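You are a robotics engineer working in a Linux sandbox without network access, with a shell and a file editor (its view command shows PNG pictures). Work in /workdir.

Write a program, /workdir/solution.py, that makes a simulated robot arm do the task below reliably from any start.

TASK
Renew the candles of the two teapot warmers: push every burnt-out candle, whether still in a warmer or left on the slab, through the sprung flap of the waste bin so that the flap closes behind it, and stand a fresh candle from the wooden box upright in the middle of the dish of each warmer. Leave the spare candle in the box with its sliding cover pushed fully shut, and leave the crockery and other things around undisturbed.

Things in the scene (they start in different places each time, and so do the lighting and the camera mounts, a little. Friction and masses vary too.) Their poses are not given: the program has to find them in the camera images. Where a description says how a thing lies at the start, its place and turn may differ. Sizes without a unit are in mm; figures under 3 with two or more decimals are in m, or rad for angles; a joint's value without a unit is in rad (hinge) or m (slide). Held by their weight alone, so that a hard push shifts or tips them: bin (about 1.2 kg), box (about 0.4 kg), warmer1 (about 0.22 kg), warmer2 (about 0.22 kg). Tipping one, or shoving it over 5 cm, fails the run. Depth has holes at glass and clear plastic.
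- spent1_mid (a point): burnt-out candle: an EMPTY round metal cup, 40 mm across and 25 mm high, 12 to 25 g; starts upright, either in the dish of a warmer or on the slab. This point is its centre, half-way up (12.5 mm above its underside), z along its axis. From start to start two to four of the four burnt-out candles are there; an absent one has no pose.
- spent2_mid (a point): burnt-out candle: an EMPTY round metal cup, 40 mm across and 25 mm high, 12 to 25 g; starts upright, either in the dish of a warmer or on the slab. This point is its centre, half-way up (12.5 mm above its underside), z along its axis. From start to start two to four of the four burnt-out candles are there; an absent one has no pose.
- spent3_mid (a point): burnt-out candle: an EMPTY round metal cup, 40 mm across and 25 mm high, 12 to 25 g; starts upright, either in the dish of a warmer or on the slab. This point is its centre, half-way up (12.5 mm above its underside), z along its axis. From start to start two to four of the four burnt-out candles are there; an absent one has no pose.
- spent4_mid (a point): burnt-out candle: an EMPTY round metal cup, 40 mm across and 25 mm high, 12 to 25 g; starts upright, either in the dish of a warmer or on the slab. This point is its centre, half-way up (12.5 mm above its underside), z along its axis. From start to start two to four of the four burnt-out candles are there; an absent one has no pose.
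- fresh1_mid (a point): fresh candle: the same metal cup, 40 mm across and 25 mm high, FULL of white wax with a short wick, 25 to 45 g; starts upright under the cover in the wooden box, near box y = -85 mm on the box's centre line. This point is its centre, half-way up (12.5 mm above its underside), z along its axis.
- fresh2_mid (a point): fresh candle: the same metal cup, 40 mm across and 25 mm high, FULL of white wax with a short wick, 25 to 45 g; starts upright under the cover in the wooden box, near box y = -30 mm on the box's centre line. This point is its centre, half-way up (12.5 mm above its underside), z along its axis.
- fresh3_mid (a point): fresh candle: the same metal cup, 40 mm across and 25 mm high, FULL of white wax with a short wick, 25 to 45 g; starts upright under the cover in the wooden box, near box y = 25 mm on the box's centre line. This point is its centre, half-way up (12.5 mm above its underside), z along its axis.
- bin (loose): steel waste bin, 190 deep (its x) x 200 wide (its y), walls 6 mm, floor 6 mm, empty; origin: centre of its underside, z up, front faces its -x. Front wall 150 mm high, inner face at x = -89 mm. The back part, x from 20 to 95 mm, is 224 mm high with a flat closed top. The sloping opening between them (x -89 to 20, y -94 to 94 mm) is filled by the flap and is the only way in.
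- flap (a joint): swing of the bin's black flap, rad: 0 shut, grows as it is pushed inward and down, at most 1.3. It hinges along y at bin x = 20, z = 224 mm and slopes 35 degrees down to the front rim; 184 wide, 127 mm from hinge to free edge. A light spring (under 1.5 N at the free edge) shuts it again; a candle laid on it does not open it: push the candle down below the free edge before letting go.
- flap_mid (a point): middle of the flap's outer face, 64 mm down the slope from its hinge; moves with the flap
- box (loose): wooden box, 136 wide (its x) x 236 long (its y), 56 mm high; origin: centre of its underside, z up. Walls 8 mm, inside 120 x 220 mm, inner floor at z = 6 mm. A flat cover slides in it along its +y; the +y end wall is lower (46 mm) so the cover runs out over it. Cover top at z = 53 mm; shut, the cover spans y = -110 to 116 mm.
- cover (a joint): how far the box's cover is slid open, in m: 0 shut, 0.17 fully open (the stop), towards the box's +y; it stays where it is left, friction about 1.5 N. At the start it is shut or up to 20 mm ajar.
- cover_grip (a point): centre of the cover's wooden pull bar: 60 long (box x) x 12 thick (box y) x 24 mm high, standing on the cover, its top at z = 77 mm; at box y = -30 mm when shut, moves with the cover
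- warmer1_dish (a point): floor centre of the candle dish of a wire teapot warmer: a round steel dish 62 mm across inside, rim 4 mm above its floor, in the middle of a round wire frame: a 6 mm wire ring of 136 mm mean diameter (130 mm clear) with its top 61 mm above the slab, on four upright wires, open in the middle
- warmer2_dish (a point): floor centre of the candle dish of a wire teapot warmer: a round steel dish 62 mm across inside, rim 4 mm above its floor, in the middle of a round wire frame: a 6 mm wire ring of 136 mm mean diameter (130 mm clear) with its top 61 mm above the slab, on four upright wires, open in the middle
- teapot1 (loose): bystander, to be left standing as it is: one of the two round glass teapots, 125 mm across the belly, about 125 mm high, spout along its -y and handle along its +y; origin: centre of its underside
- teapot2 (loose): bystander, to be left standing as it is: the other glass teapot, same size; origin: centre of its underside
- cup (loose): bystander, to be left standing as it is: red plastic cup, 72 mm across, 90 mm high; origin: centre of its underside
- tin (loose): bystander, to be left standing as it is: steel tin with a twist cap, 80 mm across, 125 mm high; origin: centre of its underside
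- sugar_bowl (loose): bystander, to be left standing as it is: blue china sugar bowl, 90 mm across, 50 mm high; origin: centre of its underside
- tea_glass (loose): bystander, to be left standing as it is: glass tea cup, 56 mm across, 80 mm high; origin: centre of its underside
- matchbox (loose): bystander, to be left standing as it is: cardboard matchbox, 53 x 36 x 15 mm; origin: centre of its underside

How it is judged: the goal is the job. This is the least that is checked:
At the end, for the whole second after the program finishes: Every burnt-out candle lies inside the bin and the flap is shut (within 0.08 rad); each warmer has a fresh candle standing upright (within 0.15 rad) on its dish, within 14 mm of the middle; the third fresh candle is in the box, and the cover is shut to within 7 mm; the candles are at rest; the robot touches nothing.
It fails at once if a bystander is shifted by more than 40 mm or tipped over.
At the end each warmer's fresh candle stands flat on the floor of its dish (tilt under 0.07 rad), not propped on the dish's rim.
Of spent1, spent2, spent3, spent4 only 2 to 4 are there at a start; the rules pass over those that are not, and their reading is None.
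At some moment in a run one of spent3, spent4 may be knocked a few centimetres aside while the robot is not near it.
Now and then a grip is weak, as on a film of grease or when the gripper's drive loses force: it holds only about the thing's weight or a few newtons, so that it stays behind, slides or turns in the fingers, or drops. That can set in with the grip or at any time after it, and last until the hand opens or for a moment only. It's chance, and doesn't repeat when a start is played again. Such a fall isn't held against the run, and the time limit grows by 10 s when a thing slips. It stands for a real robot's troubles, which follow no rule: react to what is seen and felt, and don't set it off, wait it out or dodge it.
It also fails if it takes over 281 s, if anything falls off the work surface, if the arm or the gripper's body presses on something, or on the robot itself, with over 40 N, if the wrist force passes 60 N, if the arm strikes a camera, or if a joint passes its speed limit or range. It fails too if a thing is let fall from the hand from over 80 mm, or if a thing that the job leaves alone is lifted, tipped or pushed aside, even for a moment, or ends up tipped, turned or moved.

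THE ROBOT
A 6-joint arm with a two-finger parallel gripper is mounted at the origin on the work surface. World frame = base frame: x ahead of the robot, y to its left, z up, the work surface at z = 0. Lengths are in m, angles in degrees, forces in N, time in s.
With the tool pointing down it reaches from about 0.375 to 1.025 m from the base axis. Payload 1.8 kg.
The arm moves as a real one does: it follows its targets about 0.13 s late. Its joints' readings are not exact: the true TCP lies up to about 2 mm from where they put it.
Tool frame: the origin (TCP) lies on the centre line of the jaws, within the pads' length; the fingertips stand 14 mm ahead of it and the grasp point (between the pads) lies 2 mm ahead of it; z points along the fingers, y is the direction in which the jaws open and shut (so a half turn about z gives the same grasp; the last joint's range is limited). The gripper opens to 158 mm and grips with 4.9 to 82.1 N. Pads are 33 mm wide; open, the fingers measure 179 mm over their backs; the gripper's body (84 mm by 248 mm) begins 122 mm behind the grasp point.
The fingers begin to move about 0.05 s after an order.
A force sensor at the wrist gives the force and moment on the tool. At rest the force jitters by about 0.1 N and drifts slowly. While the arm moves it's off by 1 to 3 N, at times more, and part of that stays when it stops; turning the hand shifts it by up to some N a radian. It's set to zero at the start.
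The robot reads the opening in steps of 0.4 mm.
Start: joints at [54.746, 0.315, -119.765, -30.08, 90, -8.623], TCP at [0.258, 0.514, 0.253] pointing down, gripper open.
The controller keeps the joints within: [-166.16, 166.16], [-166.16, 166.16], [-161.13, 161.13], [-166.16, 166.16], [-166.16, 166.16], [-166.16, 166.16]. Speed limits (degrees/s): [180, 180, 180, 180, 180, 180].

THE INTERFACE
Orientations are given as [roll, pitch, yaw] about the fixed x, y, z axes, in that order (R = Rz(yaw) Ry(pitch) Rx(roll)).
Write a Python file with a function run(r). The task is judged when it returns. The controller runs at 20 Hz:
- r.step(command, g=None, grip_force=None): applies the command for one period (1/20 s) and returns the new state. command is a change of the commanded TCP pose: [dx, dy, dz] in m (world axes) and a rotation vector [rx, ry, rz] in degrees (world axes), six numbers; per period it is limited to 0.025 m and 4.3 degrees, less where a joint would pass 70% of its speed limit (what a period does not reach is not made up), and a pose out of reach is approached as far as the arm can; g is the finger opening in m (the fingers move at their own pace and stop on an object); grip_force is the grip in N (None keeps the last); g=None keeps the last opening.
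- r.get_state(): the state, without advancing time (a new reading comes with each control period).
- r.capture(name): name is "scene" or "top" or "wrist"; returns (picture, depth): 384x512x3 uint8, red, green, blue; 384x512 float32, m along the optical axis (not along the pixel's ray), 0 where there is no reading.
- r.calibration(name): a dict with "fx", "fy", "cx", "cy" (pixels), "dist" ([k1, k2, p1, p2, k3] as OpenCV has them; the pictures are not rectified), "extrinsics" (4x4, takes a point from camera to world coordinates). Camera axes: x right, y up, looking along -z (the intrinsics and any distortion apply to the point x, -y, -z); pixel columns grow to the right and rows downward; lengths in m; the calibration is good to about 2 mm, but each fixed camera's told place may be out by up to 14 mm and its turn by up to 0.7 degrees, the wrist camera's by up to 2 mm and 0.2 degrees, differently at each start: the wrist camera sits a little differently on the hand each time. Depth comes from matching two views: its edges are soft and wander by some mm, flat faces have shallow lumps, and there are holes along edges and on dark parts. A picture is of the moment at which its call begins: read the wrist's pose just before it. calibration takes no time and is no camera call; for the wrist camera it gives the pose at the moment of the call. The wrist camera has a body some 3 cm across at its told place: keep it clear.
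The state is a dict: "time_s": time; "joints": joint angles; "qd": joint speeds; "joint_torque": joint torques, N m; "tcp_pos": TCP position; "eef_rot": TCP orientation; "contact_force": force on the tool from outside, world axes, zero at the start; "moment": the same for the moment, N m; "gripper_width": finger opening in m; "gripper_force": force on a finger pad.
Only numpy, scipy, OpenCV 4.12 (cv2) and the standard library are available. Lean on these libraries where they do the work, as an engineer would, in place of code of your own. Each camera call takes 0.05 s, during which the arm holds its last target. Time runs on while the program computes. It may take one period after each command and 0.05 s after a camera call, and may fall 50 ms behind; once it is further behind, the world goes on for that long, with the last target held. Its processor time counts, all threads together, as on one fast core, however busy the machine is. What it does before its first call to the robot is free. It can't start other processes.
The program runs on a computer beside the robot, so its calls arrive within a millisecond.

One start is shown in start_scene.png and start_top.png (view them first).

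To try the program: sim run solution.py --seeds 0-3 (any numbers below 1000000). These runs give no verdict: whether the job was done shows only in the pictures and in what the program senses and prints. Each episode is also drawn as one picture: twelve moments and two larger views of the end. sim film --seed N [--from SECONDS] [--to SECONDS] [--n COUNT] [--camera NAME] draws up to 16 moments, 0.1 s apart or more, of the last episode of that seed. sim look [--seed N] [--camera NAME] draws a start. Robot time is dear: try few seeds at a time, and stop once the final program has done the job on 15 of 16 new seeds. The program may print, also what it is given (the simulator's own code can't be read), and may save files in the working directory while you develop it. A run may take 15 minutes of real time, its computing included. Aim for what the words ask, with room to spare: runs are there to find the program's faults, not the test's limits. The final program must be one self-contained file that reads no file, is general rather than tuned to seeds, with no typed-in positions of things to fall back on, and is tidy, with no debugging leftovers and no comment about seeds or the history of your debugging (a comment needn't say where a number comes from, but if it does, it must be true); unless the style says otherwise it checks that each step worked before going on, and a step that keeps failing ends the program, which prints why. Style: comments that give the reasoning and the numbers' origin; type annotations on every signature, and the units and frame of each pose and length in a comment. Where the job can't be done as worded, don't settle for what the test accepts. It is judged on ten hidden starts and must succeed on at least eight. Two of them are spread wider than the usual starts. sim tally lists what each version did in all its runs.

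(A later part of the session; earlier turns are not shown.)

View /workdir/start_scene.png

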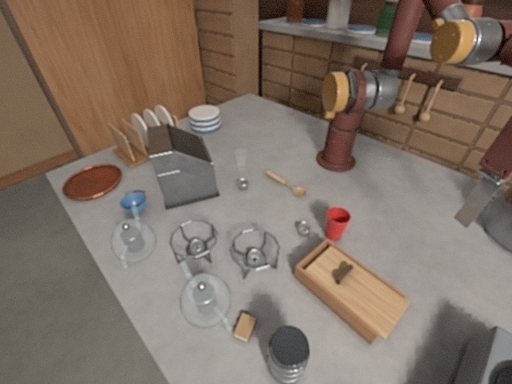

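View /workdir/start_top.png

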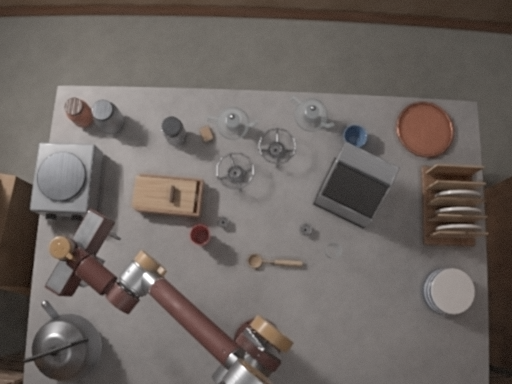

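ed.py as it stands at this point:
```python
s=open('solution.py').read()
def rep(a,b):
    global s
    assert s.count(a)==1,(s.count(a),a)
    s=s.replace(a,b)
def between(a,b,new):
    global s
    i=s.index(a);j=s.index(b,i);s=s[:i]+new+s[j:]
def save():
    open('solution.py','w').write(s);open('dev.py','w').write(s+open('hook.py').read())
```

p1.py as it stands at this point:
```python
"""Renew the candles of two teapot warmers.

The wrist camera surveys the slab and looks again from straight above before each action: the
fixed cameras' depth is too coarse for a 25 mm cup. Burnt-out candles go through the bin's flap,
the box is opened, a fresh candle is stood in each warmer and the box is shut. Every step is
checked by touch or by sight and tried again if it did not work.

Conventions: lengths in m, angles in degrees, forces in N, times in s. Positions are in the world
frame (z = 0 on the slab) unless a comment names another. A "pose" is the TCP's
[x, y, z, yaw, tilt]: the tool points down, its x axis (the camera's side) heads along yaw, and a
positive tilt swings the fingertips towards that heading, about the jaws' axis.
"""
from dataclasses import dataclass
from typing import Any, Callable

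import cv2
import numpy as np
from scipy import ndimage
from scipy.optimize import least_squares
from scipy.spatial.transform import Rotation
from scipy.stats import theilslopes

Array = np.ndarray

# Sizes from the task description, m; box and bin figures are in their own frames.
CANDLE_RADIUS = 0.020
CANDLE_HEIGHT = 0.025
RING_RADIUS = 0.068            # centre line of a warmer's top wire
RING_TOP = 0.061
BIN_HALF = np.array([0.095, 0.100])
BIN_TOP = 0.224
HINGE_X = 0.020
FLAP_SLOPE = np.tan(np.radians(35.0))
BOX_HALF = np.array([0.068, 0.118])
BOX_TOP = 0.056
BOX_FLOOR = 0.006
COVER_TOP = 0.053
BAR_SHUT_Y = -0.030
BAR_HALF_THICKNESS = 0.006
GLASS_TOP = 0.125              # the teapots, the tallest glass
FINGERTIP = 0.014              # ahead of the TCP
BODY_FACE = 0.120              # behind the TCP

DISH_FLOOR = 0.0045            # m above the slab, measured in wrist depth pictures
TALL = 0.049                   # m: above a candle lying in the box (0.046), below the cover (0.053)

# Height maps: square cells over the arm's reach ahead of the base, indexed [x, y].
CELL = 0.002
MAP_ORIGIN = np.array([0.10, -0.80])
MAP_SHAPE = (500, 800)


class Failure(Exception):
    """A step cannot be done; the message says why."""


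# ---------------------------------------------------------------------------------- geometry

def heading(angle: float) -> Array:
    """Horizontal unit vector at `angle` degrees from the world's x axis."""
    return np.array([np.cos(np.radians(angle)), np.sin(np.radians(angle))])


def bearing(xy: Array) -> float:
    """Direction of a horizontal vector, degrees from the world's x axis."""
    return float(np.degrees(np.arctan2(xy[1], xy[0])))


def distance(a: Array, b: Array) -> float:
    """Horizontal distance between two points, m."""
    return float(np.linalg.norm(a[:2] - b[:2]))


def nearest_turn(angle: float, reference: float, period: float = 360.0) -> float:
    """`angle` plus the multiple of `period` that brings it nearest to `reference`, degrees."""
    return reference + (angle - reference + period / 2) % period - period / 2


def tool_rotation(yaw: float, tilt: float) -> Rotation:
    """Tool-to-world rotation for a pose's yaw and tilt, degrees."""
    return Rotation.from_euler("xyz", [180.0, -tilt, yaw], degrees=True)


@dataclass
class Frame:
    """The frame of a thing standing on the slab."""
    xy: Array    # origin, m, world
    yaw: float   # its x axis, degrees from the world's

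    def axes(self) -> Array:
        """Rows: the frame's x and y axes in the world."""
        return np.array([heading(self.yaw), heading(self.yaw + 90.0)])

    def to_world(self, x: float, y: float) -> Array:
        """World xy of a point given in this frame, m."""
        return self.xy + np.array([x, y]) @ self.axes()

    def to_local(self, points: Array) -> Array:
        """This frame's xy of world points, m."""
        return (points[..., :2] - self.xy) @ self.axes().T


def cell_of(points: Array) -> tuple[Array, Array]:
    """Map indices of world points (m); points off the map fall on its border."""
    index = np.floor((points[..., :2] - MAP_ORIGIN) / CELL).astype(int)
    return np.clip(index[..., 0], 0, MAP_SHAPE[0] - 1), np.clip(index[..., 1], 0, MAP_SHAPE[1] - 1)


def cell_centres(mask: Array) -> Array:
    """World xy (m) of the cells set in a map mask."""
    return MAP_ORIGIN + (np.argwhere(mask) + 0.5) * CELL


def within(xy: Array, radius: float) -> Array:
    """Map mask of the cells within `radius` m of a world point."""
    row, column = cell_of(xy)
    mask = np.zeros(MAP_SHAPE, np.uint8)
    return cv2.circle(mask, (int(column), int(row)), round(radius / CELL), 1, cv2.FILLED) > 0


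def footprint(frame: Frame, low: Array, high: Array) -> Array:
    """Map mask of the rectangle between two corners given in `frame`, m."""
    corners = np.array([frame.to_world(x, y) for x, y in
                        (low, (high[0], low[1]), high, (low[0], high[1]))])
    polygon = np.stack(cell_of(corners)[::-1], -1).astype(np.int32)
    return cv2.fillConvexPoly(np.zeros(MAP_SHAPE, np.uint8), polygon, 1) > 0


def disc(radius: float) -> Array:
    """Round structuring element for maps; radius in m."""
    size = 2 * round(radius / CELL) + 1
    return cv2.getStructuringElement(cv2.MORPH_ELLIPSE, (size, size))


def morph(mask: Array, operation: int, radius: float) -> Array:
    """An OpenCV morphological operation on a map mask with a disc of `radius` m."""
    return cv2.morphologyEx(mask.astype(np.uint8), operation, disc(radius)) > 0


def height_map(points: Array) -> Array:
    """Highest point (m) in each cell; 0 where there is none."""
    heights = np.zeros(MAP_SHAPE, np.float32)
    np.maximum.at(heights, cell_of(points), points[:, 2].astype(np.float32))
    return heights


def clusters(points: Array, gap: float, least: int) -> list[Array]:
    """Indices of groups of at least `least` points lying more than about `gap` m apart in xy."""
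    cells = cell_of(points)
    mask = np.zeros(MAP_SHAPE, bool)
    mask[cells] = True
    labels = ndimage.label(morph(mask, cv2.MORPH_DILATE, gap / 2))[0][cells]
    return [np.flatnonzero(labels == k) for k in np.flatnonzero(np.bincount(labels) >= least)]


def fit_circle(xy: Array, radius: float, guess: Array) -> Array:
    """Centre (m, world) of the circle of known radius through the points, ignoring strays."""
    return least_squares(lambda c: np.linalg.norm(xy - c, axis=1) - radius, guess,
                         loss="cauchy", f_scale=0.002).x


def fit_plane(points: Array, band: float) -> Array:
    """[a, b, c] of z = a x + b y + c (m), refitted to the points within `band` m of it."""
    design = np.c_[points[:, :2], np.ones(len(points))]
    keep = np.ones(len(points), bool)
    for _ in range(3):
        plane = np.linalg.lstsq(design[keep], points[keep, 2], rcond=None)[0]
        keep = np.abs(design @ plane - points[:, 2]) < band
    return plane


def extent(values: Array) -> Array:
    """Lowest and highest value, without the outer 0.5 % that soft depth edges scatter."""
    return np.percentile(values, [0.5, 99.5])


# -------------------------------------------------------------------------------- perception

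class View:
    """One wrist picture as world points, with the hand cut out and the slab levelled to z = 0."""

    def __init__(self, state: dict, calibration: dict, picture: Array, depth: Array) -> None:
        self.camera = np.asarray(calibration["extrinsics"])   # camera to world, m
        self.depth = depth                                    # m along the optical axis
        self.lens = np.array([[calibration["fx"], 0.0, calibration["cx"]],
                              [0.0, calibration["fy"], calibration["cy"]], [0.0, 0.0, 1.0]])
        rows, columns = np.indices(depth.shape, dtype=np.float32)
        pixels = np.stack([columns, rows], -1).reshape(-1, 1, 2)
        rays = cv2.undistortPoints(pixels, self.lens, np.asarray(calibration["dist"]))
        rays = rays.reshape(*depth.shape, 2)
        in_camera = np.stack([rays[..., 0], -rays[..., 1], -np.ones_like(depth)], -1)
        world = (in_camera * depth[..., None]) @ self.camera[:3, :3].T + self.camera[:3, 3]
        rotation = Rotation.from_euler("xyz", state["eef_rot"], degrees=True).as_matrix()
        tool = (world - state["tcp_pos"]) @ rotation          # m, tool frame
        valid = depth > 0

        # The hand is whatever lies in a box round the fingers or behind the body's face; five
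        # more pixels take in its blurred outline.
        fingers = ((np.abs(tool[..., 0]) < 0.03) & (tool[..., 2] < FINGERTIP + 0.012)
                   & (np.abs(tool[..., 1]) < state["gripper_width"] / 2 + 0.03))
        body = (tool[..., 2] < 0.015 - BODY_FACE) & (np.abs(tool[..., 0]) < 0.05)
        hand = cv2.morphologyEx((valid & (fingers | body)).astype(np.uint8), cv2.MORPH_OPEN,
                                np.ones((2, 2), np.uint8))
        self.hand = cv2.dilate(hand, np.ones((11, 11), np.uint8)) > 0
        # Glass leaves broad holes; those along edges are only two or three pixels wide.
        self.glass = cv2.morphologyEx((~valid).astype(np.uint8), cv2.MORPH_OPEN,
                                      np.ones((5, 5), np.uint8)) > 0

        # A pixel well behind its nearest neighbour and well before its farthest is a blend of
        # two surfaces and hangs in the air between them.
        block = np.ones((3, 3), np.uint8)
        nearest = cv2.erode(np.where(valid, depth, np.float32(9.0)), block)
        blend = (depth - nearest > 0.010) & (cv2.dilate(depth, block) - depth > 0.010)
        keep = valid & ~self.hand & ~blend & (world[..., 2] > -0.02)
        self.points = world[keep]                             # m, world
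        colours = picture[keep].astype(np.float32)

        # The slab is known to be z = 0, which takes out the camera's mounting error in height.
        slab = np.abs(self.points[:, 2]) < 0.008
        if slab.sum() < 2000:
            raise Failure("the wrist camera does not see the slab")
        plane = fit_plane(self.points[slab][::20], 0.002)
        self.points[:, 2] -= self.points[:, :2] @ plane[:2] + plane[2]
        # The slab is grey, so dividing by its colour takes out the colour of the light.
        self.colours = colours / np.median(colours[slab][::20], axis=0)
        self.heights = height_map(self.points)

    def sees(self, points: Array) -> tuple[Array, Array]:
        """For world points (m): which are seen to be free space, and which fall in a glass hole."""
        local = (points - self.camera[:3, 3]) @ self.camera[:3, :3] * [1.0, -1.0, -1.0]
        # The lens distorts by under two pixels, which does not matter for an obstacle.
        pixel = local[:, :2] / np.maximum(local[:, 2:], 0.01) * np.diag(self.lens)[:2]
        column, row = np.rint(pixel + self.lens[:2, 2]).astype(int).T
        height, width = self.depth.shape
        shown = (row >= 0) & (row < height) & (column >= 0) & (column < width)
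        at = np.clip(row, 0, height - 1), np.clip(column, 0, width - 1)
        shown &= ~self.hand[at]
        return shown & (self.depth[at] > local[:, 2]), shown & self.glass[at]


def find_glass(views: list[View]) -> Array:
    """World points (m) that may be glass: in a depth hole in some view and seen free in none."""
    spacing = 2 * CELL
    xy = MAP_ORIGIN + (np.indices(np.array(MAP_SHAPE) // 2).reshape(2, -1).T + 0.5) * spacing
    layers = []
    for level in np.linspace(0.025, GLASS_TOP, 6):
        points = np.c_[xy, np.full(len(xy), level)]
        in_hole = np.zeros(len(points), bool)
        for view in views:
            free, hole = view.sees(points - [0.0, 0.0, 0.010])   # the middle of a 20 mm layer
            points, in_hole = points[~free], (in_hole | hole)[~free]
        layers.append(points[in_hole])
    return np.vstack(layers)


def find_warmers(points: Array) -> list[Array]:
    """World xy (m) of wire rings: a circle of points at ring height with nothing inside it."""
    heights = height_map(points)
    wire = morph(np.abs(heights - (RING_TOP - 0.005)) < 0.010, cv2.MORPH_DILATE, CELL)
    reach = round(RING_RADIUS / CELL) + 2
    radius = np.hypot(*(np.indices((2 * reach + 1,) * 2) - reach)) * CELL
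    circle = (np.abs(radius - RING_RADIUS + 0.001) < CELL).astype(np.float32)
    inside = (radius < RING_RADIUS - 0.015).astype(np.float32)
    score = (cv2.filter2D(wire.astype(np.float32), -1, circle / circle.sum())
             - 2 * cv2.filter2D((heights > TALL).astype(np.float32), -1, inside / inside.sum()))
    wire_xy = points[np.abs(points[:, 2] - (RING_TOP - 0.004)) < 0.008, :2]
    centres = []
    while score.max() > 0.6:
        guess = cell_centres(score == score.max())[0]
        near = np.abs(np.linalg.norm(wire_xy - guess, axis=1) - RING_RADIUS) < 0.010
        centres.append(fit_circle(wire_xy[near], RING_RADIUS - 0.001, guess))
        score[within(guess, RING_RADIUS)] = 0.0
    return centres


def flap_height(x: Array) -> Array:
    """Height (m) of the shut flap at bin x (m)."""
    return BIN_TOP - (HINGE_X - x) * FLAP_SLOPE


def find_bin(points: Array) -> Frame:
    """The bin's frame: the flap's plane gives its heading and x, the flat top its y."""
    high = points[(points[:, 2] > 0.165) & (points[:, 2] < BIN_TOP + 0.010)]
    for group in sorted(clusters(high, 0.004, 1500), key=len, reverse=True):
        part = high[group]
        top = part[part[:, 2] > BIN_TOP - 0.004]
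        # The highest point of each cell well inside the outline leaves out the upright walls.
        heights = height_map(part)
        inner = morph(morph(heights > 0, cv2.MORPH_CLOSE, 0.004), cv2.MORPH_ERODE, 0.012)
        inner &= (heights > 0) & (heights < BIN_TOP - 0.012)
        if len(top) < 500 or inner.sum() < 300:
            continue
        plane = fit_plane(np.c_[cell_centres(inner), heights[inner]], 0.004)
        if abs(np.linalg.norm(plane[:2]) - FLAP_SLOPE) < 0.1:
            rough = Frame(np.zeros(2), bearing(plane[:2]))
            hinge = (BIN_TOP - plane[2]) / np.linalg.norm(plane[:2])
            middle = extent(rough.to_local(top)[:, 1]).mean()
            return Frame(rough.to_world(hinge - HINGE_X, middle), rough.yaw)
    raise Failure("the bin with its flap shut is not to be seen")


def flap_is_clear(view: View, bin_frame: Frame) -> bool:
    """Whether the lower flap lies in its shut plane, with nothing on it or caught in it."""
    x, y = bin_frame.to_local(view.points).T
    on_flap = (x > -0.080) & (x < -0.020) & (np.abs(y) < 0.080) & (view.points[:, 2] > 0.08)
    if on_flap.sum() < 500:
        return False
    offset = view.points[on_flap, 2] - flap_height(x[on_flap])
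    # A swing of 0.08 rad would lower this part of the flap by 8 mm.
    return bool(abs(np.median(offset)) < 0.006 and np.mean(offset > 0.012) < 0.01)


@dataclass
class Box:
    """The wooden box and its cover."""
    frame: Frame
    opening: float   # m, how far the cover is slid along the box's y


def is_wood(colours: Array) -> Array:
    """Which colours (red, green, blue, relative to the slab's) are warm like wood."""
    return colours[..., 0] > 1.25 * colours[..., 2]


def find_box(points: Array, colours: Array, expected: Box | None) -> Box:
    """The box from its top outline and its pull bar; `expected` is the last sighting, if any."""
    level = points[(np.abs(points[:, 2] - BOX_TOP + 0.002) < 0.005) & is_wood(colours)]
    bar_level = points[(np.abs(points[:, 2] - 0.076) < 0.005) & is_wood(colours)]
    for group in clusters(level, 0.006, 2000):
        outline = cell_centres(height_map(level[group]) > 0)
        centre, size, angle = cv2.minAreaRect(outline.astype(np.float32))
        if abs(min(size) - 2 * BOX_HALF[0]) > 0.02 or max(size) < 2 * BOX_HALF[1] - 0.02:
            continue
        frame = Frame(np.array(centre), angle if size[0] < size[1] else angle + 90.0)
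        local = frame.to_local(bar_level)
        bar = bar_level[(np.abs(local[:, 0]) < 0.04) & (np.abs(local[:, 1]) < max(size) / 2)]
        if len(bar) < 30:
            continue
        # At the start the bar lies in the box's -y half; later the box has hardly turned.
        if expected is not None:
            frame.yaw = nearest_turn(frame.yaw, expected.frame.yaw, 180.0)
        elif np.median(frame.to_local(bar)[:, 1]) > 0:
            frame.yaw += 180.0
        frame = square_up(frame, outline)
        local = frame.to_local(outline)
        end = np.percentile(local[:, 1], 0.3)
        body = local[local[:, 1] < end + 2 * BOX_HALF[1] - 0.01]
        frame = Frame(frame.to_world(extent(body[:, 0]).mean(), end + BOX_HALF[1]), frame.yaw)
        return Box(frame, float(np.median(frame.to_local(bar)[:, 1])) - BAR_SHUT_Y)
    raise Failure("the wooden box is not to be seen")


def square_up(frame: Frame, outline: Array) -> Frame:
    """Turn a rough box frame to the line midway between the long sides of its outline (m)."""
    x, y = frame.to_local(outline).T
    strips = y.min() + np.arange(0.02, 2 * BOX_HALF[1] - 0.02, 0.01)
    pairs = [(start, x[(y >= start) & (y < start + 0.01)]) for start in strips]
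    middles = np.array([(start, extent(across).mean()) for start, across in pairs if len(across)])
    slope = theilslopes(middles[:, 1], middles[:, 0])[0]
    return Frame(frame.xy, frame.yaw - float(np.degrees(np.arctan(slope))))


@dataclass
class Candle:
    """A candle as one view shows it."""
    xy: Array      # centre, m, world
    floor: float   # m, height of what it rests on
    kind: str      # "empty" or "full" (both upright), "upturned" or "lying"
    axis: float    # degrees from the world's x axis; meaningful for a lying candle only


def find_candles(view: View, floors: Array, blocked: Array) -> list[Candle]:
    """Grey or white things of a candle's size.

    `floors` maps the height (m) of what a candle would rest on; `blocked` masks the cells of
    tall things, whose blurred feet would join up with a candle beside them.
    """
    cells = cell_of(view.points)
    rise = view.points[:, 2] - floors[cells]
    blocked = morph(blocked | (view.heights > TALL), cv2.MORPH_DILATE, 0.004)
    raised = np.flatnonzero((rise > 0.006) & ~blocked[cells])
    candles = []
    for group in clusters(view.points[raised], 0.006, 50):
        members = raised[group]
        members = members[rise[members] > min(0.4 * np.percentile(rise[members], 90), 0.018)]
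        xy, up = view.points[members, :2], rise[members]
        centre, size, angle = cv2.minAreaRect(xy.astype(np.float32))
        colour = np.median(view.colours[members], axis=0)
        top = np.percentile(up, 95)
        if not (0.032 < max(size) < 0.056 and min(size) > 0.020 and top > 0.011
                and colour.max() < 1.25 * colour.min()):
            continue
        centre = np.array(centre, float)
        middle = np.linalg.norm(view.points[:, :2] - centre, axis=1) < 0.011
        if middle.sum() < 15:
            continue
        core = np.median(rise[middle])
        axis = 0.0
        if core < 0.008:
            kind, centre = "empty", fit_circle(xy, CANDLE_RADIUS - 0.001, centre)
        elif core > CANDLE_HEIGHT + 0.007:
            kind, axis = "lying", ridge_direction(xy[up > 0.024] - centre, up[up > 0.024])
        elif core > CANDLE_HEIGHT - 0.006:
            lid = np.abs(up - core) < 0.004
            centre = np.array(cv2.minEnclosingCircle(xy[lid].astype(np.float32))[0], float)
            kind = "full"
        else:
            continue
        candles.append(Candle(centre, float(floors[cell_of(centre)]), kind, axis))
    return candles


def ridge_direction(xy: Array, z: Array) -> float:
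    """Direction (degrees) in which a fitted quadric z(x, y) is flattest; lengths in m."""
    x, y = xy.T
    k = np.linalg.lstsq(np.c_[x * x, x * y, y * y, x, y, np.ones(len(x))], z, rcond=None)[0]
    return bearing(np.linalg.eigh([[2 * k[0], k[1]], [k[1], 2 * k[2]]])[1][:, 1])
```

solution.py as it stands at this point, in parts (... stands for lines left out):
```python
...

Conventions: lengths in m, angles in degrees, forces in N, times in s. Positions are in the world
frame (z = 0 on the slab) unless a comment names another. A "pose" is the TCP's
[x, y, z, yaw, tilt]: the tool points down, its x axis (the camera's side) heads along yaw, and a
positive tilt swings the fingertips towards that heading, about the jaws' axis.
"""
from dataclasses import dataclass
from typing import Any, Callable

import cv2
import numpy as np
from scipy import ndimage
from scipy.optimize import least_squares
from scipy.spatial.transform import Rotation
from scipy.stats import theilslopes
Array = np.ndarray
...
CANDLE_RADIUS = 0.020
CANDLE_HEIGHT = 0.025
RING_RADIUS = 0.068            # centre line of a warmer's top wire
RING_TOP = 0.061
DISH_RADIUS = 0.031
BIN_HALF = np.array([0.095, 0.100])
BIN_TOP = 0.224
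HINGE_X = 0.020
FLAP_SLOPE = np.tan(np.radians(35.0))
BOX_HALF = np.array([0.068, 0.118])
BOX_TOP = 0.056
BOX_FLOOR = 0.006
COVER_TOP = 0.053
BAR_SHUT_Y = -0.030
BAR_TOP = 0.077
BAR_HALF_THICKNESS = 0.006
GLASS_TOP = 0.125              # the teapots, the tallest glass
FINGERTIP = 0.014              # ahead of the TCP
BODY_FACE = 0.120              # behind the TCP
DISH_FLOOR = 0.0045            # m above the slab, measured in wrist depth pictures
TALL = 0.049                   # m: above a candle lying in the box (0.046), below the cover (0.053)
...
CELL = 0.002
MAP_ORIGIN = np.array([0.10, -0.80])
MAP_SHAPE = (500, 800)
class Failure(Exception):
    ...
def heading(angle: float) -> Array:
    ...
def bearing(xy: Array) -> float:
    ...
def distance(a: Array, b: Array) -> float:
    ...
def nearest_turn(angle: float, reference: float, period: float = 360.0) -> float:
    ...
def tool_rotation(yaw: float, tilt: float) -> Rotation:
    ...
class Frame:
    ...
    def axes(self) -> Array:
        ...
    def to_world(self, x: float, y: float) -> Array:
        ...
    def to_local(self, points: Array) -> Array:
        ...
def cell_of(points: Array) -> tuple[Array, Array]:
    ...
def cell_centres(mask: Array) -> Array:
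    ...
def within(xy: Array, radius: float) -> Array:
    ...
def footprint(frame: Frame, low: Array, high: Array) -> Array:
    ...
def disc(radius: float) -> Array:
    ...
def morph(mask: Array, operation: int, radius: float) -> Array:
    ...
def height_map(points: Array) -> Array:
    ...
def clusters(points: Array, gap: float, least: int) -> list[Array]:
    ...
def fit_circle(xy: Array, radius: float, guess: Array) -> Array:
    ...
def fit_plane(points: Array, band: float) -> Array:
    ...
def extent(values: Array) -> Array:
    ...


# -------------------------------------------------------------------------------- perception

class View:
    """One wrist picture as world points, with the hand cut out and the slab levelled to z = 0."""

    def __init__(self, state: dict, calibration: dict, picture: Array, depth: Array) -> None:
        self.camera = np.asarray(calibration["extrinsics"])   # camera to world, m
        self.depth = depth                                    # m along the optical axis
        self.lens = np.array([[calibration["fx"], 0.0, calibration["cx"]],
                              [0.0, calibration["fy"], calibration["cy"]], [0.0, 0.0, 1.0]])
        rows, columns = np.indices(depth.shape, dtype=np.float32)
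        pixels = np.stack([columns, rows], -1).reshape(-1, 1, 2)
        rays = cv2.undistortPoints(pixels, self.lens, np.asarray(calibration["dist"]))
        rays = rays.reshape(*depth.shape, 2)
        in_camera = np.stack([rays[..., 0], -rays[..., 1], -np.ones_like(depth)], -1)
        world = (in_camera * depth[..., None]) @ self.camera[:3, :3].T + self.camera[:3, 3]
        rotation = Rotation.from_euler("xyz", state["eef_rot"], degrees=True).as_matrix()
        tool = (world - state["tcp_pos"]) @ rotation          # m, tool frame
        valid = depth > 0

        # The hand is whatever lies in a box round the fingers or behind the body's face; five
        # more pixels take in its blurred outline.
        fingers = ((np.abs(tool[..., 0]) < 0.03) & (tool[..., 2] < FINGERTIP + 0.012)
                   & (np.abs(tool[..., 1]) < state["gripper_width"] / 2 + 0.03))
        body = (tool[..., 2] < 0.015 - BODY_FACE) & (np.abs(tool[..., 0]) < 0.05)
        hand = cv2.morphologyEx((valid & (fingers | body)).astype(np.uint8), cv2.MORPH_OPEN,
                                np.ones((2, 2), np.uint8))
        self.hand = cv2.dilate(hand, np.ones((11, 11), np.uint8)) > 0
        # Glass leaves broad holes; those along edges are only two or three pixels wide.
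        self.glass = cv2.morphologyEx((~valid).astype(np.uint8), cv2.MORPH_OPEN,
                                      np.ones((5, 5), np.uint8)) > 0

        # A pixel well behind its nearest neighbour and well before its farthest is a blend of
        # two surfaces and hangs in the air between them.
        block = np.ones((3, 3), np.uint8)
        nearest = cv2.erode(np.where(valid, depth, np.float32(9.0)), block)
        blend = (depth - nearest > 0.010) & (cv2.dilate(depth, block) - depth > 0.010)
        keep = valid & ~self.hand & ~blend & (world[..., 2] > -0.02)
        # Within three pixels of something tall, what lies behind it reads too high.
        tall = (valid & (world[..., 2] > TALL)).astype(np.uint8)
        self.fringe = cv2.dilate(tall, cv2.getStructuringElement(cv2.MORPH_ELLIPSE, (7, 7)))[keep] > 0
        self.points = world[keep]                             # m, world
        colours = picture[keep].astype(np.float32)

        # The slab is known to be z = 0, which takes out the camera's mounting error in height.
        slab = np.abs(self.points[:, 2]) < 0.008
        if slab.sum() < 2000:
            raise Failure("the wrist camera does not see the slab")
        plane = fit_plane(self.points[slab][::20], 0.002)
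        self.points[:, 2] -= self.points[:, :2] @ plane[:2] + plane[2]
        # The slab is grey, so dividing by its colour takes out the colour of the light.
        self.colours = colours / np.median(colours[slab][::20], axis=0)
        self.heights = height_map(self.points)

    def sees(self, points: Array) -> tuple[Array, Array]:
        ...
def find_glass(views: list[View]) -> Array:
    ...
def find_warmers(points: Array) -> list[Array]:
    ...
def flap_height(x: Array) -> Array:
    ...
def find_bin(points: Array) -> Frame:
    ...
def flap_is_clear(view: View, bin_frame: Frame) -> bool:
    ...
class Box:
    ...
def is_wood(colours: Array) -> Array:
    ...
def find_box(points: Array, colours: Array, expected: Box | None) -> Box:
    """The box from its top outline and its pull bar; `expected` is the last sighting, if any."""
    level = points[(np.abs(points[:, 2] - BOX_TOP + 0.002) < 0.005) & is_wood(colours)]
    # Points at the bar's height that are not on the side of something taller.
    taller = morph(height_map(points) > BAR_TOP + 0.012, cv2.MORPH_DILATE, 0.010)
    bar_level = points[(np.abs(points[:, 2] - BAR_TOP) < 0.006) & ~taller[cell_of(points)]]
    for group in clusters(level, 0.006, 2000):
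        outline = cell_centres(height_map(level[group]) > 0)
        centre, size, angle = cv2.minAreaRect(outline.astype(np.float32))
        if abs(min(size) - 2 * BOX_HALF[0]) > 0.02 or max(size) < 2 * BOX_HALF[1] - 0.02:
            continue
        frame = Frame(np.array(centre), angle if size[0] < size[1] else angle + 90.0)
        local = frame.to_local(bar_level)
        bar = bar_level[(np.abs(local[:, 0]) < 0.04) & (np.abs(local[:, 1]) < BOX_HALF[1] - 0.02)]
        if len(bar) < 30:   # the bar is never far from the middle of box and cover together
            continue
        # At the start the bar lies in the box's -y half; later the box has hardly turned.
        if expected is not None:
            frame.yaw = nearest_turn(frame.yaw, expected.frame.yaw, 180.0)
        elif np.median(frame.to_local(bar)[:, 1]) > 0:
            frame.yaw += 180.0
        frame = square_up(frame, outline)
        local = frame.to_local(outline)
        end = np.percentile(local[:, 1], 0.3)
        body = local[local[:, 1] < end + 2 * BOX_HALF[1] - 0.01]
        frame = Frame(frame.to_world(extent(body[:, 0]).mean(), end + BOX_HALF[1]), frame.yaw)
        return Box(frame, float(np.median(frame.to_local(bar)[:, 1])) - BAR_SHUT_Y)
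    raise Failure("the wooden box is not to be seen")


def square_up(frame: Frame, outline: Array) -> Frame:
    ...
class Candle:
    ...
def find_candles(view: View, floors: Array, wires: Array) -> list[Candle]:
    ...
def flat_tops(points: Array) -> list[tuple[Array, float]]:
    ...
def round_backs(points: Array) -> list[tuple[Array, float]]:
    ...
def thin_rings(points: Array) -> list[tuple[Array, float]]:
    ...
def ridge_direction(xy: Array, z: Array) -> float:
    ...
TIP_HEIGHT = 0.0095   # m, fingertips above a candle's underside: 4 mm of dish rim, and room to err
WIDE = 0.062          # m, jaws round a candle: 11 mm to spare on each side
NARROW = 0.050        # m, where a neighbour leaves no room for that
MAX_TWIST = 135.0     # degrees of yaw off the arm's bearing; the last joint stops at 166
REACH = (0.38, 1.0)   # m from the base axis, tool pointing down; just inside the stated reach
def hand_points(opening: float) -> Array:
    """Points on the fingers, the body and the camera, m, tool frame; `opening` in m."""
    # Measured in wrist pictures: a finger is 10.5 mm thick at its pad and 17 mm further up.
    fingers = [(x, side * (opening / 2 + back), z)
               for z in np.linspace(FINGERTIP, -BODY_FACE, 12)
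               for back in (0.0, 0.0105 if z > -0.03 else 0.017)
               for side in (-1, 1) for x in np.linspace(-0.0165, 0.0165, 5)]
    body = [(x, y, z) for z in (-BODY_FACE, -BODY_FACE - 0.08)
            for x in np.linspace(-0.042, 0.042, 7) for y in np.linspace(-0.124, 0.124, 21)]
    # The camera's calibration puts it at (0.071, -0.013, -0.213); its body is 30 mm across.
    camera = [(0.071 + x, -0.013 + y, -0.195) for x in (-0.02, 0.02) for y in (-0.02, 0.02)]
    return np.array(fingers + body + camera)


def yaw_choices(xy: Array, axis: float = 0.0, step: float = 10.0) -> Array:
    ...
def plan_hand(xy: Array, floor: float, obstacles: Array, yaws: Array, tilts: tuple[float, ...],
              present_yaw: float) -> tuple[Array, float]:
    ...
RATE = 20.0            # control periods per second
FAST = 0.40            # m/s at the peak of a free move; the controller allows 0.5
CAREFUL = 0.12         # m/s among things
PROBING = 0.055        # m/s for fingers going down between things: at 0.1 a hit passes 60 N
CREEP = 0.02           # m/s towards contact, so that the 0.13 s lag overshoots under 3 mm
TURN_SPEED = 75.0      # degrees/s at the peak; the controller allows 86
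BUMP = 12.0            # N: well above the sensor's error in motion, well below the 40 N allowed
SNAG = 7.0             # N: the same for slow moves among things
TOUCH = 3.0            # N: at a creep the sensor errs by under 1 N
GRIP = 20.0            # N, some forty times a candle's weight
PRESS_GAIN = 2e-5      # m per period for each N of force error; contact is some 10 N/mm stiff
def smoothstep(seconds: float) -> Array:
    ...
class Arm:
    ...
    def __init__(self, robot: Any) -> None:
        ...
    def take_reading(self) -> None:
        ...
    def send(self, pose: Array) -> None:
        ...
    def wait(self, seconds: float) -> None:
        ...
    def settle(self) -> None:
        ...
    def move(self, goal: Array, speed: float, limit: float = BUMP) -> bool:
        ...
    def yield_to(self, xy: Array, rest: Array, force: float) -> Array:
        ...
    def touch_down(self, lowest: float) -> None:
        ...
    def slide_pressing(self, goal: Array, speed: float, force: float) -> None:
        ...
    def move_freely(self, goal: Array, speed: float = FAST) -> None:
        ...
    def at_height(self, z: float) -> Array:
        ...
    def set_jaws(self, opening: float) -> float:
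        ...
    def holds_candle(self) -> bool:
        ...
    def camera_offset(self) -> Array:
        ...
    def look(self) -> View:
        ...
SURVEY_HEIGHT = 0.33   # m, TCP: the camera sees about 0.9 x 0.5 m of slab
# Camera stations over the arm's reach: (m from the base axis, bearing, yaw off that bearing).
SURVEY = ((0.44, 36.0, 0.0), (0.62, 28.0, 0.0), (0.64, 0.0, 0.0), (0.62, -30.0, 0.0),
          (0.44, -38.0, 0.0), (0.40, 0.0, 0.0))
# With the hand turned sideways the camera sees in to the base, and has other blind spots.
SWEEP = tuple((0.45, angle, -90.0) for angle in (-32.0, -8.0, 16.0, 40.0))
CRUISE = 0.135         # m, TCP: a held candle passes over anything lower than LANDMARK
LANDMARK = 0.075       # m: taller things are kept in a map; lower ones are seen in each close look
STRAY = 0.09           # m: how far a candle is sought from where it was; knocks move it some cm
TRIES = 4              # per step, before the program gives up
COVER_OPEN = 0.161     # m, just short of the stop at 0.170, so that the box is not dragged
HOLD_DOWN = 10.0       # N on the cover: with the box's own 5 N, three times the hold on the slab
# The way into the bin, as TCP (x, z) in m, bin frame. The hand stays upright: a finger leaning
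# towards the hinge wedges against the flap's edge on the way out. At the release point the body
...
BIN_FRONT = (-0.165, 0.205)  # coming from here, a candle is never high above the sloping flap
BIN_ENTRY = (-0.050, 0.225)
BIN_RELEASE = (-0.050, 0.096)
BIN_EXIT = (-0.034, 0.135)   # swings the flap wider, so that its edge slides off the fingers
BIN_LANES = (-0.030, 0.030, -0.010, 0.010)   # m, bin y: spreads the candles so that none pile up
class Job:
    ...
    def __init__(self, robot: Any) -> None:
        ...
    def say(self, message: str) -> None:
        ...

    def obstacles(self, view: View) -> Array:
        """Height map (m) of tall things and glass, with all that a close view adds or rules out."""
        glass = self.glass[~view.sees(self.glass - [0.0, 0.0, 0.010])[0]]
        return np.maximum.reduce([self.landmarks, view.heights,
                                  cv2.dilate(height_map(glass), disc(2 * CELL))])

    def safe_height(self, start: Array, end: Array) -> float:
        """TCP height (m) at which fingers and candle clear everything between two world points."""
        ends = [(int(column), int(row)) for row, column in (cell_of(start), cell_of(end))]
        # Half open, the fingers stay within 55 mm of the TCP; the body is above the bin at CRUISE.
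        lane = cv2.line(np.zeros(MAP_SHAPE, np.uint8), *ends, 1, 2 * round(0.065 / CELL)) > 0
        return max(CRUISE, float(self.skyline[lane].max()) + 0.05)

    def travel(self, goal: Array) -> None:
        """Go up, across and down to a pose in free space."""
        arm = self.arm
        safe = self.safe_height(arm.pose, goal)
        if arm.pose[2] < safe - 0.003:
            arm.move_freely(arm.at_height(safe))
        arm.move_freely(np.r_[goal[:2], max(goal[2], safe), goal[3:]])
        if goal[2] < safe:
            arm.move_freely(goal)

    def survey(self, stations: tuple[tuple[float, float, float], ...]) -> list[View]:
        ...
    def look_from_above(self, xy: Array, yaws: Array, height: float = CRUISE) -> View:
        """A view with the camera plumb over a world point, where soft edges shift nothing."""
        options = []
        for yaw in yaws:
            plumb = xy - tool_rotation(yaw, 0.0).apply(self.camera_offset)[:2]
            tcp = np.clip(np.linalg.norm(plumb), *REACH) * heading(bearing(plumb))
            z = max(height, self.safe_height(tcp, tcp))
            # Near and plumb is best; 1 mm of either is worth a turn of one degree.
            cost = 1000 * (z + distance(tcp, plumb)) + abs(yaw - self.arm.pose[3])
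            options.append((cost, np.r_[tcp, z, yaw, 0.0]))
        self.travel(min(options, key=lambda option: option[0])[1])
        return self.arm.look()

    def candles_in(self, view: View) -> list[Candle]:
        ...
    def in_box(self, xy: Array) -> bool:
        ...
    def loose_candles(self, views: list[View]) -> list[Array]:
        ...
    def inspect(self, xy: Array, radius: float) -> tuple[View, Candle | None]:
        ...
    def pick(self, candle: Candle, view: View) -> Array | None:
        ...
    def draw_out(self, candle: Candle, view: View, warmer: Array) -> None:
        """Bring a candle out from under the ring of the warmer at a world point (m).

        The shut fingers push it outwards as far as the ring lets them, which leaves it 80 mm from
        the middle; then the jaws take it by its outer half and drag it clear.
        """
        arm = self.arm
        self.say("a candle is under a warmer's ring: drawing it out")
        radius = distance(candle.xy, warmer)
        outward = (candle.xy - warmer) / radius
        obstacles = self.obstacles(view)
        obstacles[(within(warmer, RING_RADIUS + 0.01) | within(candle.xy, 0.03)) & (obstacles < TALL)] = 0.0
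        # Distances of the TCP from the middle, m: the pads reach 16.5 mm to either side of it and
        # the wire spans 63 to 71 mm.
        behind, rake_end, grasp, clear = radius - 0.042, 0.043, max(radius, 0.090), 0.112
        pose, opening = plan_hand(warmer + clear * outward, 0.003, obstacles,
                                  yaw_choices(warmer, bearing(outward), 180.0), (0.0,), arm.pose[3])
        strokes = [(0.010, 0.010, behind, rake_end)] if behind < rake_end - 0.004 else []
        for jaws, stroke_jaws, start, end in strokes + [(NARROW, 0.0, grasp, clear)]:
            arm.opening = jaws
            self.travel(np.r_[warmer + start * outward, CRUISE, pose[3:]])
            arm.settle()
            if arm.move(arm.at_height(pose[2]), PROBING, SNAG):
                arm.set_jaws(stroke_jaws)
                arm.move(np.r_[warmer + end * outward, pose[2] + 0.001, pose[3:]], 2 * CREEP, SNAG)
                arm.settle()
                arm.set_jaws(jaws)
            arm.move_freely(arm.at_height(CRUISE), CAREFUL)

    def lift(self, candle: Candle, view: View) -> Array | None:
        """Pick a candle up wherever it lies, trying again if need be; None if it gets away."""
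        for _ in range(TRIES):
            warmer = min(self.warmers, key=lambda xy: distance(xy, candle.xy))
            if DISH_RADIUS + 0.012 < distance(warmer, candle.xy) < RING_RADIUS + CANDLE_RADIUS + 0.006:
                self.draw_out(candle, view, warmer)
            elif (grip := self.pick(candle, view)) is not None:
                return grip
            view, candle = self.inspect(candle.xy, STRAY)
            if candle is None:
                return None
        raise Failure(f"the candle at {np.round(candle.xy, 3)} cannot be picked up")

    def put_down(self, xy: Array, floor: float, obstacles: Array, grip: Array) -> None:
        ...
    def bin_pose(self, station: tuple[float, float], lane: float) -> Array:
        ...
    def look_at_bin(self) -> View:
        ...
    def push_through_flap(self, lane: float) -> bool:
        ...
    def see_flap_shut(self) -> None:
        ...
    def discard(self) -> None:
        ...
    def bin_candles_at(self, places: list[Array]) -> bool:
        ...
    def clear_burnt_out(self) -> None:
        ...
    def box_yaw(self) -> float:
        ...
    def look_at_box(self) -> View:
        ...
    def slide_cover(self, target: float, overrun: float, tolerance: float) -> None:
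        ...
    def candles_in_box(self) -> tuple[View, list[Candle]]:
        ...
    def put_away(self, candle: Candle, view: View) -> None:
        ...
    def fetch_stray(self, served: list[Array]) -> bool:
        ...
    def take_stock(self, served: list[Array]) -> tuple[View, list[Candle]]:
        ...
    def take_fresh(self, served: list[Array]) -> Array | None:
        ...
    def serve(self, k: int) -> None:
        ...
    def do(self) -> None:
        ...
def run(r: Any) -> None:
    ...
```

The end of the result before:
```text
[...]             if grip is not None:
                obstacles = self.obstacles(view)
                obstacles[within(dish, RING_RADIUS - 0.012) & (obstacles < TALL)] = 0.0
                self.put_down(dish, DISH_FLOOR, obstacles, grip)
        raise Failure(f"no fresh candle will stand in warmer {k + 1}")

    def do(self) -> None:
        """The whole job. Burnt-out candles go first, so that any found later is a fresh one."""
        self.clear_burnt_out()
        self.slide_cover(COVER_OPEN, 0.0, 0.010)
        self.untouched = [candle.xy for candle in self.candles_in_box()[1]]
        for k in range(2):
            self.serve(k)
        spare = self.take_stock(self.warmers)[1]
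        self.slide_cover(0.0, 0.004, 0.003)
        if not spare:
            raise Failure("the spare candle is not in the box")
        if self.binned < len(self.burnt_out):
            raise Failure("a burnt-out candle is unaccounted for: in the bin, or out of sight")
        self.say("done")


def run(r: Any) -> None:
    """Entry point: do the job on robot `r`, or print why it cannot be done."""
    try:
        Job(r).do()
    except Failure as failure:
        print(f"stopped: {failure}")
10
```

```bash
cd /workdir; python3 - <<'E'
from ed import *
import ed
rep("from typing import Any, Callable","from typing import Any")
rep("(np.abs(local[:, 1]) < BOX_HALF[1] - 0.02)]","(np.abs(local[:, 1]) < max(size) / 2)]")
rep("        if len(bar) < 30:   # the bar is never far from the middle of box and cover together\n","        if len(bar) < 30:\n")
rep("def __init__(self, state: dict, calibration: dict, picture: Array, depth: Array) -> None:","def __init__(self, state: dict[str, Any], calibration: dict[str, Any], picture: Array,\n                 depth: Array) -> None:")
rep('''        self.fringe = cv2.dilate(tall, cv2.getStructuringElement(cv2.MORPH_ELLIPSE, (7, 7)))[keep] > 0
''','''        around = cv2.getStructuringElement(cv2.MORPH_ELLIPSE, (7, 7))
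        self.fringe = cv2.dilate(tall, around)[keep] > 0
''')
between("    def safe_height","    def travel",'''    def safe_height(self, start: Array, end: Array) -> float:
        """TCP height (m) at which hand and candle clear everything between two poses."""
        ends = [(int(column), int(row)) for row, column in (cell_of(start), cell_of(end))]
        # Round a candle the fingers stay within 55 mm of the TCP. At CRUISE the body is 30 mm
        # above the bin, but tilting lowers its edge by 1.2 mm a degree.
        lane = cv2.line(np.zeros(MAP_SHAPE, np.uint8), *ends, 1, 2 * round(0.065 / CELL)) > 0
        return max(CRUISE + 0.0012 * max(abs(start[4]), abs(end[4])),
                   float(self.skyline[lane].max()) + 0.05)

''')
between("            tcp = np.clip(np.linalg.norm(plumb)","        self.travel(min(options",'''            tcp = np.clip(np.linalg.norm(plumb), NEAREST_LOOK, REACH[1]) * heading(bearing(plumb))
            pose = np.r_[tcp, height, yaw, 0.0]
            pose[2] = max(height, self.safe_height(pose, pose))
            # Near and plumb is best; 1 mm of either is worth a turn of one degree.
            cost = 1000 * (pose[2] + distance(tcp, plumb)) + abs(yaw - self.arm.pose[3])
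            options.append((cost, pose))
''')
rep("LANDMARK = 0.075 ","NEAREST_LOOK = 0.35    # m from the base axis: at CRUISE the elbow then stays within its range\nLANDMARK = 0.075 ")
rep('''        obstacles[(within(warmer, RING_RADIUS + 0.01) | within(candle.xy, 0.03)) & (obstacles < TALL)] = 0.0
''','''        obstacles[within(candle.xy, CANDLE_RADIUS + 0.010) & (obstacles < TALL)] = 0.0
''')
rep('''        pose, opening = plan_hand(warmer + clear * outward, 0.003, obstacles,
                                  yaw_choices(warmer, bearing(outward), 180.0), (0.0,), arm.pose[3])
''','''        pose, _ = plan_hand(warmer + clear * outward, DISH_FLOOR, obstacles,
                            yaw_choices(warmer, bearing(outward), 180.0), (0.0,), arm.pose[3])
''')
rep("np.r_[warmer + end * outward, pose[2] + 0.001, pose[3:]]","np.r_[warmer + end * outward, pose[2:]]")
rep("            if DISH_RADIUS + 0.012 < distance(warmer, candle.xy) < RING_RADIUS + CANDLE_RADIUS + 0.006:","            # Off the dish, but not yet clear of the wire overhead.\n            if 0.043 < distance(warmer, candle.xy) < RING_RADIUS + CANDLE_RADIUS + 0.006:")
rep("puts it at (0.071","puts it near (0.071")
save()
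E
awk 'length>100{print NR": "$0}' solution.py
cat > stage2.py <<'E'

_step0=_R.step
def _step(s,c,g=None,f=None):
    if not hasattr(s,'zd'):
        s.zd=np.random.default_rng(int(abs(s.r.calibration('top')['extrinsics'][0,3])*1e6)).uniform(.19,.214); s.until=-1
    st=s.r.get_state();t=st['time_s']
    if getattr(s,'armed',0) and s.until<0 and st['tcp_pos'][2]<s.zd:
        print('   DROP %.1f'%t,st['tcp_pos'].round(3)); s.until=t+.6
    if t<s.until: return _step0(s,c,.047,f)
    return _step0(s,c,g,f)
_R.step=_step
_pf=Job.push_through_flap
def _pf2(J,l):
    J.arm.robot.armed=1; return _pf(J,l)
Job.push_through_flap=_pf2
_sv=Job.serve
def _sv2(J,k):
    if k==0:
        arm=J.arm;rng=np.random.default_rng(int(abs(J.bin.yaw)*1e3));best=None
        for i in (0,1):
            v,_=J.inspect(J.warmers[i],.01); w=J.warmers[i]
            q=v.points;d=q[:,:2]-w;r=np.hypot(*d.T);m=(r>.04)&(r<.055)&(q[:,2]>.004)&(q[:,2]<.01)
            a=np.degrees(np.angle(np.exp(4j*np.arctan2(d[m,1],d[m,0])).sum()))/4+45
            O=J.obstacles(v)
            cands=[c for c in a+90*np.arange(4) if (O[within(w+.135*heading(c),.052)]<.012).all() and not (O[within(w+.135*heading(c),.15)]>.14).any() and np.linalg.norm(w+.15*heading(c))>.39]
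            if cands: break
        if cands:
            u=heading(cands[0]);g=None
            while g is None: g=J.take_fresh([])
            J.put_down(w+.105*u,0,O,g)
            yaw=yaw_choices(w,cands[0],180)[0];rc=rng.uniform(.057,.075);arm.opening=.01
            P=lambda r,z:np.r_[w+r*u,z,yaw,0]
            J.travel(P(.146,.135));arm.settle();arm.move_freely(P(.146,.024),.05);arm.move(P(rc+.036,.024),.05);arm.settle();arm.move(P(.11,.024),.1);arm.move(P(.11,.135),.2)
            print('   STAGED',(w+rc*u).round(3),'rc',round(rc,3),arm.state['time_s'])
    _sv(J,k)
Job.serve=_sv2
E
cat dev.py stage2.py > devs.py; sim run devs.py --seeds 16-18 | grep -v drawn
```

```text
428:             found.append((np.array(centre, float), ridge_direction(near[:, :2] - centre, near[:, 2])))
525:                 cells = np.clip(np.stack(cell_of(points), -1) - corner, 0, np.array(patch.shape) - 1)
822:             if offset < 0.35 and not self.in_box(xy) and all(distance(xy, p) > 0.03 for p in places):
969:         """Put the held candle in the bin; one that is lost on the way is left to the next search."""
987:         """Bin the candles at or near these world points (m); False if none turned out to be there."""
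1035:             start, end = (np.r_[self.box.frame.to_world(0.0, BAR_SHUT_Y + y), z, self.box_yaw(), 0.0]
1083:         """Put away a candle outside the box and the `served` warmers (world xy, m), if one is seen."""
seed 16: stopped at 228.51 s: the program stopped with an error, or used up its computing time (228.51 s, 2.46 s of it while the program computed)
  peaks (forces smoothed over 0.04 s; joint_speed as a share of its limit): {'wrist_N': 16.35, 'joint_speed': 0.61}
  printed:
    Traceback (most recent call last):
      File "/workdir/devs.py", line 1197, in run
        w.shots=[(a,b,(c[0],c[1])) for a,b,c in w.shots[:60]]; _pk.dump((w.shots,np.array(w.log)),open(n,'wb'))
                                                               ~~~~~~~~^^^^^^^^^^^^^^^^^^^^^^^^^^^^^^^^^^^^^^^^
    OSError: [Errno 27] File too large
          loose [[0.421, -0.015], [0.466, 0.105]] W [[0.604, -0.203], [0.613, -0.026]] bin [ 0.502 -0.389] -40 box [0.549 0.292] 5
          plan [  0.424  -0.013   0.024 -40.      0.   ] 0.062 clear 40
       DROP 24.9 [ 0.444 -0.38   0.199]
      27.4 s  the candle slipped on the way
          plan [  0.465   0.104   0.024 -40.      0.   ] 0.062 clear 23
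      44.3 s  a burnt-out candle is in the bin
          loose [] W [[0.604, -0.203], [0.613, -0.026]] bin [ 0.502 -0.389] -40 box [0.549 0.292] 5
          loose [] W [[0.604, -0.203], [0.613, -0.026]] bin [ 0.502 -0.389] -40 box [0.549 0.292] 5
      75.2 s  the cover is 159 mm open; the box moved 5 mm
          plan [  0.558   0.27    0.03  -80.      0.   ] 0.05 clear 13
          plan [  0.52    0.027   0.024 -30.      0.   ] 0.062 clear 9
       STAGED [0.553 0.008] rc 0.066 103.7167
          loose [] W [[0.602, -0.202], [0.61, -0.026]] bin [ 0.502 -0.389] -40 box [0.553 0.296] 4
          loose [[0.548, 0.009]] W [[0.602, -0.202], [0.61, -0.026]] bin [ 0.502 -0.389] -40 box [0.553 0.296] 4
     127.0 s  a fresh candle has fallen: it goes back into the box
     129.2 s  a candle is under a warmer's ring: drawing it out
          plan [  0.515   0.03    0.028 -30.696   0.   ] 0.062 clear 29
     144.3 s  a candle is under a warmer's ring: drawing it out
          plan [  0.512   0.028   0.028 -28.986   0.   ] 0.062 clear 29
     152.1 s  a candle is under a warmer's ring: drawing it out
          plan [  0.511   0.025   0.028 -27.779   0.   ] 0.062 clear 30
          plan [  0.526   0.014   0.024 -30.      0.   ] 0.062 clear 11
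          plan [  0.555   0.266   0.03  -80.      0.   ] 0.062 clear 13
          plan [  0.549   0.318   0.03  -80.      0.   ] 0.062 clear 9
          plan [   0.602   -0.202    0.028 -110.       0.   ] 0.062 clear 13
     193.8 s  a fresh candle stands 1.5 mm from the middle of warmer 1
          plan [  0.561   0.214   0.03  -80.      0.   ] 0.062 clear 11
          plan [  0.611  -0.025   0.028 -60.      0.   ] 0.062 clear 14
     213.6 s  a fresh candle stands 2.4 mm from the middle of warmer 2
     228.5 s  the cover is 1 mm open; the box moved 7 mm
    stopped: a burnt-out candle is unaccounted for: in the bin, or out of sight
    data/r_674921884699.pkl
seed 17: ran (135.6 s, 1.8 s of it while the program computed)
  peaks (forces smoothed over 0.04 s; joint_speed as a share of its limit): {'wrist_N': 14.02, 'joint_speed': 0.43}
  printed:
          loose [[0.481, -0.186], [0.684, -0.156]] W [[0.655, 0.018], [0.692, -0.16]] bin [ 0.56  -0.344] -40 box [0.463 0.204] 1
          plan [ 0.686 -0.157  0.028 40.     0.   ] 0.062 clear 10
       DROP 26.5 [ 0.502 -0.336  0.188]
      28.9 s  the candle slipped on the way
          plan [  0.448  -0.228   0.024 -40.      0.   ] 0.062 clear 48
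      45.2 s  a burnt-out candle is in the bin
          loose [] W [[0.655, 0.018], [0.69, -0.159]] bin [ 0.56  -0.344] -40 box [0.463 0.204] 1
          loose [] W [[0.655, 0.018], [0.69, -0.159]] bin [ 0.56  -0.344] -40 box [0.463 0.204] 1
      76.1 s  the cover is 158 mm open; the box moved 4 mm
          plan [ 0.466  0.176  0.03  60.     0.   ] 0.062 clear 13
          plan [ 0.652  0.019  0.028 20.     0.   ] 0.062 clear 14
      98.5 s  a fresh candle stands 1.2 mm from the middle of warmer 1
          plan [ 0.467  0.233  0.03  90.     0.   ] 0.062 clear 8
          plan [ 0.69  -0.158  0.028 40.     0.   ] 0.062 clear 14
     119.2 s  a fresh candle stands 1.8 mm from the middle of warmer 2
     134.2 s  the cover is 1 mm open; the box moved 5 mm
    stopped: a burnt-out candle is unaccounted for: in the bin, or out of sight
    data/r_623913706831.pkl
          weak at [] 0 maxJ [ 55.  36. 146.  73.  90.  79.]
seed 18: ran (186.71 s, 2.16 s of it while the program computed)
  peaks (forces smoothed over 0.04 s; joint_speed as a share of its limit): {'wrist_N': 12.61, 'joint_speed': 0.57}
  printed:
          loose [[0.4, 0.08], [0.558, 0.127], [0.406, -0.158], [0.631, -0.119], [0.425, 0.116]] W [[0.555, 0.125], [0.638, -0.124]] bin [ 0.463 -0.431] -49 box [0.47  0.343] 1
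          plan [  0.556   0.129   0.028 -90.      0.   ] 0.062 clear 11
       DROP 26.1 [ 0.406 -0.413  0.187]
      28.6 s  the candle slipped on the way
          plan [  0.634  -0.118   0.028 -60.      0.   ] 0.062 clear 12
      45.1 s  a burnt-out candle is in the bin
          plan [  0.4     0.078   0.024 -50.      0.   ] 0.062 clear 36
      63.4 s  a burnt-out candle is in the bin
          plan [  0.403  -0.159   0.024 -50.      0.   ] 0.062 clear 51
      83.7 s  a burnt-out candle is in the bin
          loose [] W [[0.553, 0.127], [0.636, -0.122]] bin [ 0.463 -0.431] -49 box [0.47  0.343] 1
          loose [] W [[0.553, 0.127], [0.636, -0.122]] bin [ 0.463 -0.431] -49 box [0.47  0.343] 1
     115.1 s  the cover is 160 mm open; the box moved 5 mm
          plan [  0.477   0.314   0.03  -80.      0.   ] 0.05 clear 12
          plan [   0.507    0.032    0.024 -120.       0.   ] 0.062 clear 12
       STAGED [0.526 0.069] rc 0.063 140.6083
     143.1 s  a fresh candle has fallen: it goes back into the box
     146.3 s  a candle is under a warmer's ring: drawing it out
          plan [ 0.504  0.029  0.028 62.567  0.   ] 0.062 clear 30
     161.7 s  a candle is under a warmer's ring: drawing it out
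          plan [ 0.501  0.027  0.028 60.713  0.   ] 0.062 clear 31
     169.5 s  a candle is under a warmer's ring: drawing it out
          plan [ 0.503  0.027  0.028 61.545  0.   ] 0.062 clear 28
     177.4 s  a candle is under a warmer's ring: drawing it out
          plan [ 0.505  0.026  0.028 62.437  0.   ] 0.062 clear 28
    stopped: the candle at [0.514 0.04 ] cannot be picked up
    data/r_664099112572.pkl
          weak at [37.7, 125.1] 10 maxJ [ 55.  35. 156.  82.  90. 130.]
3 run
```

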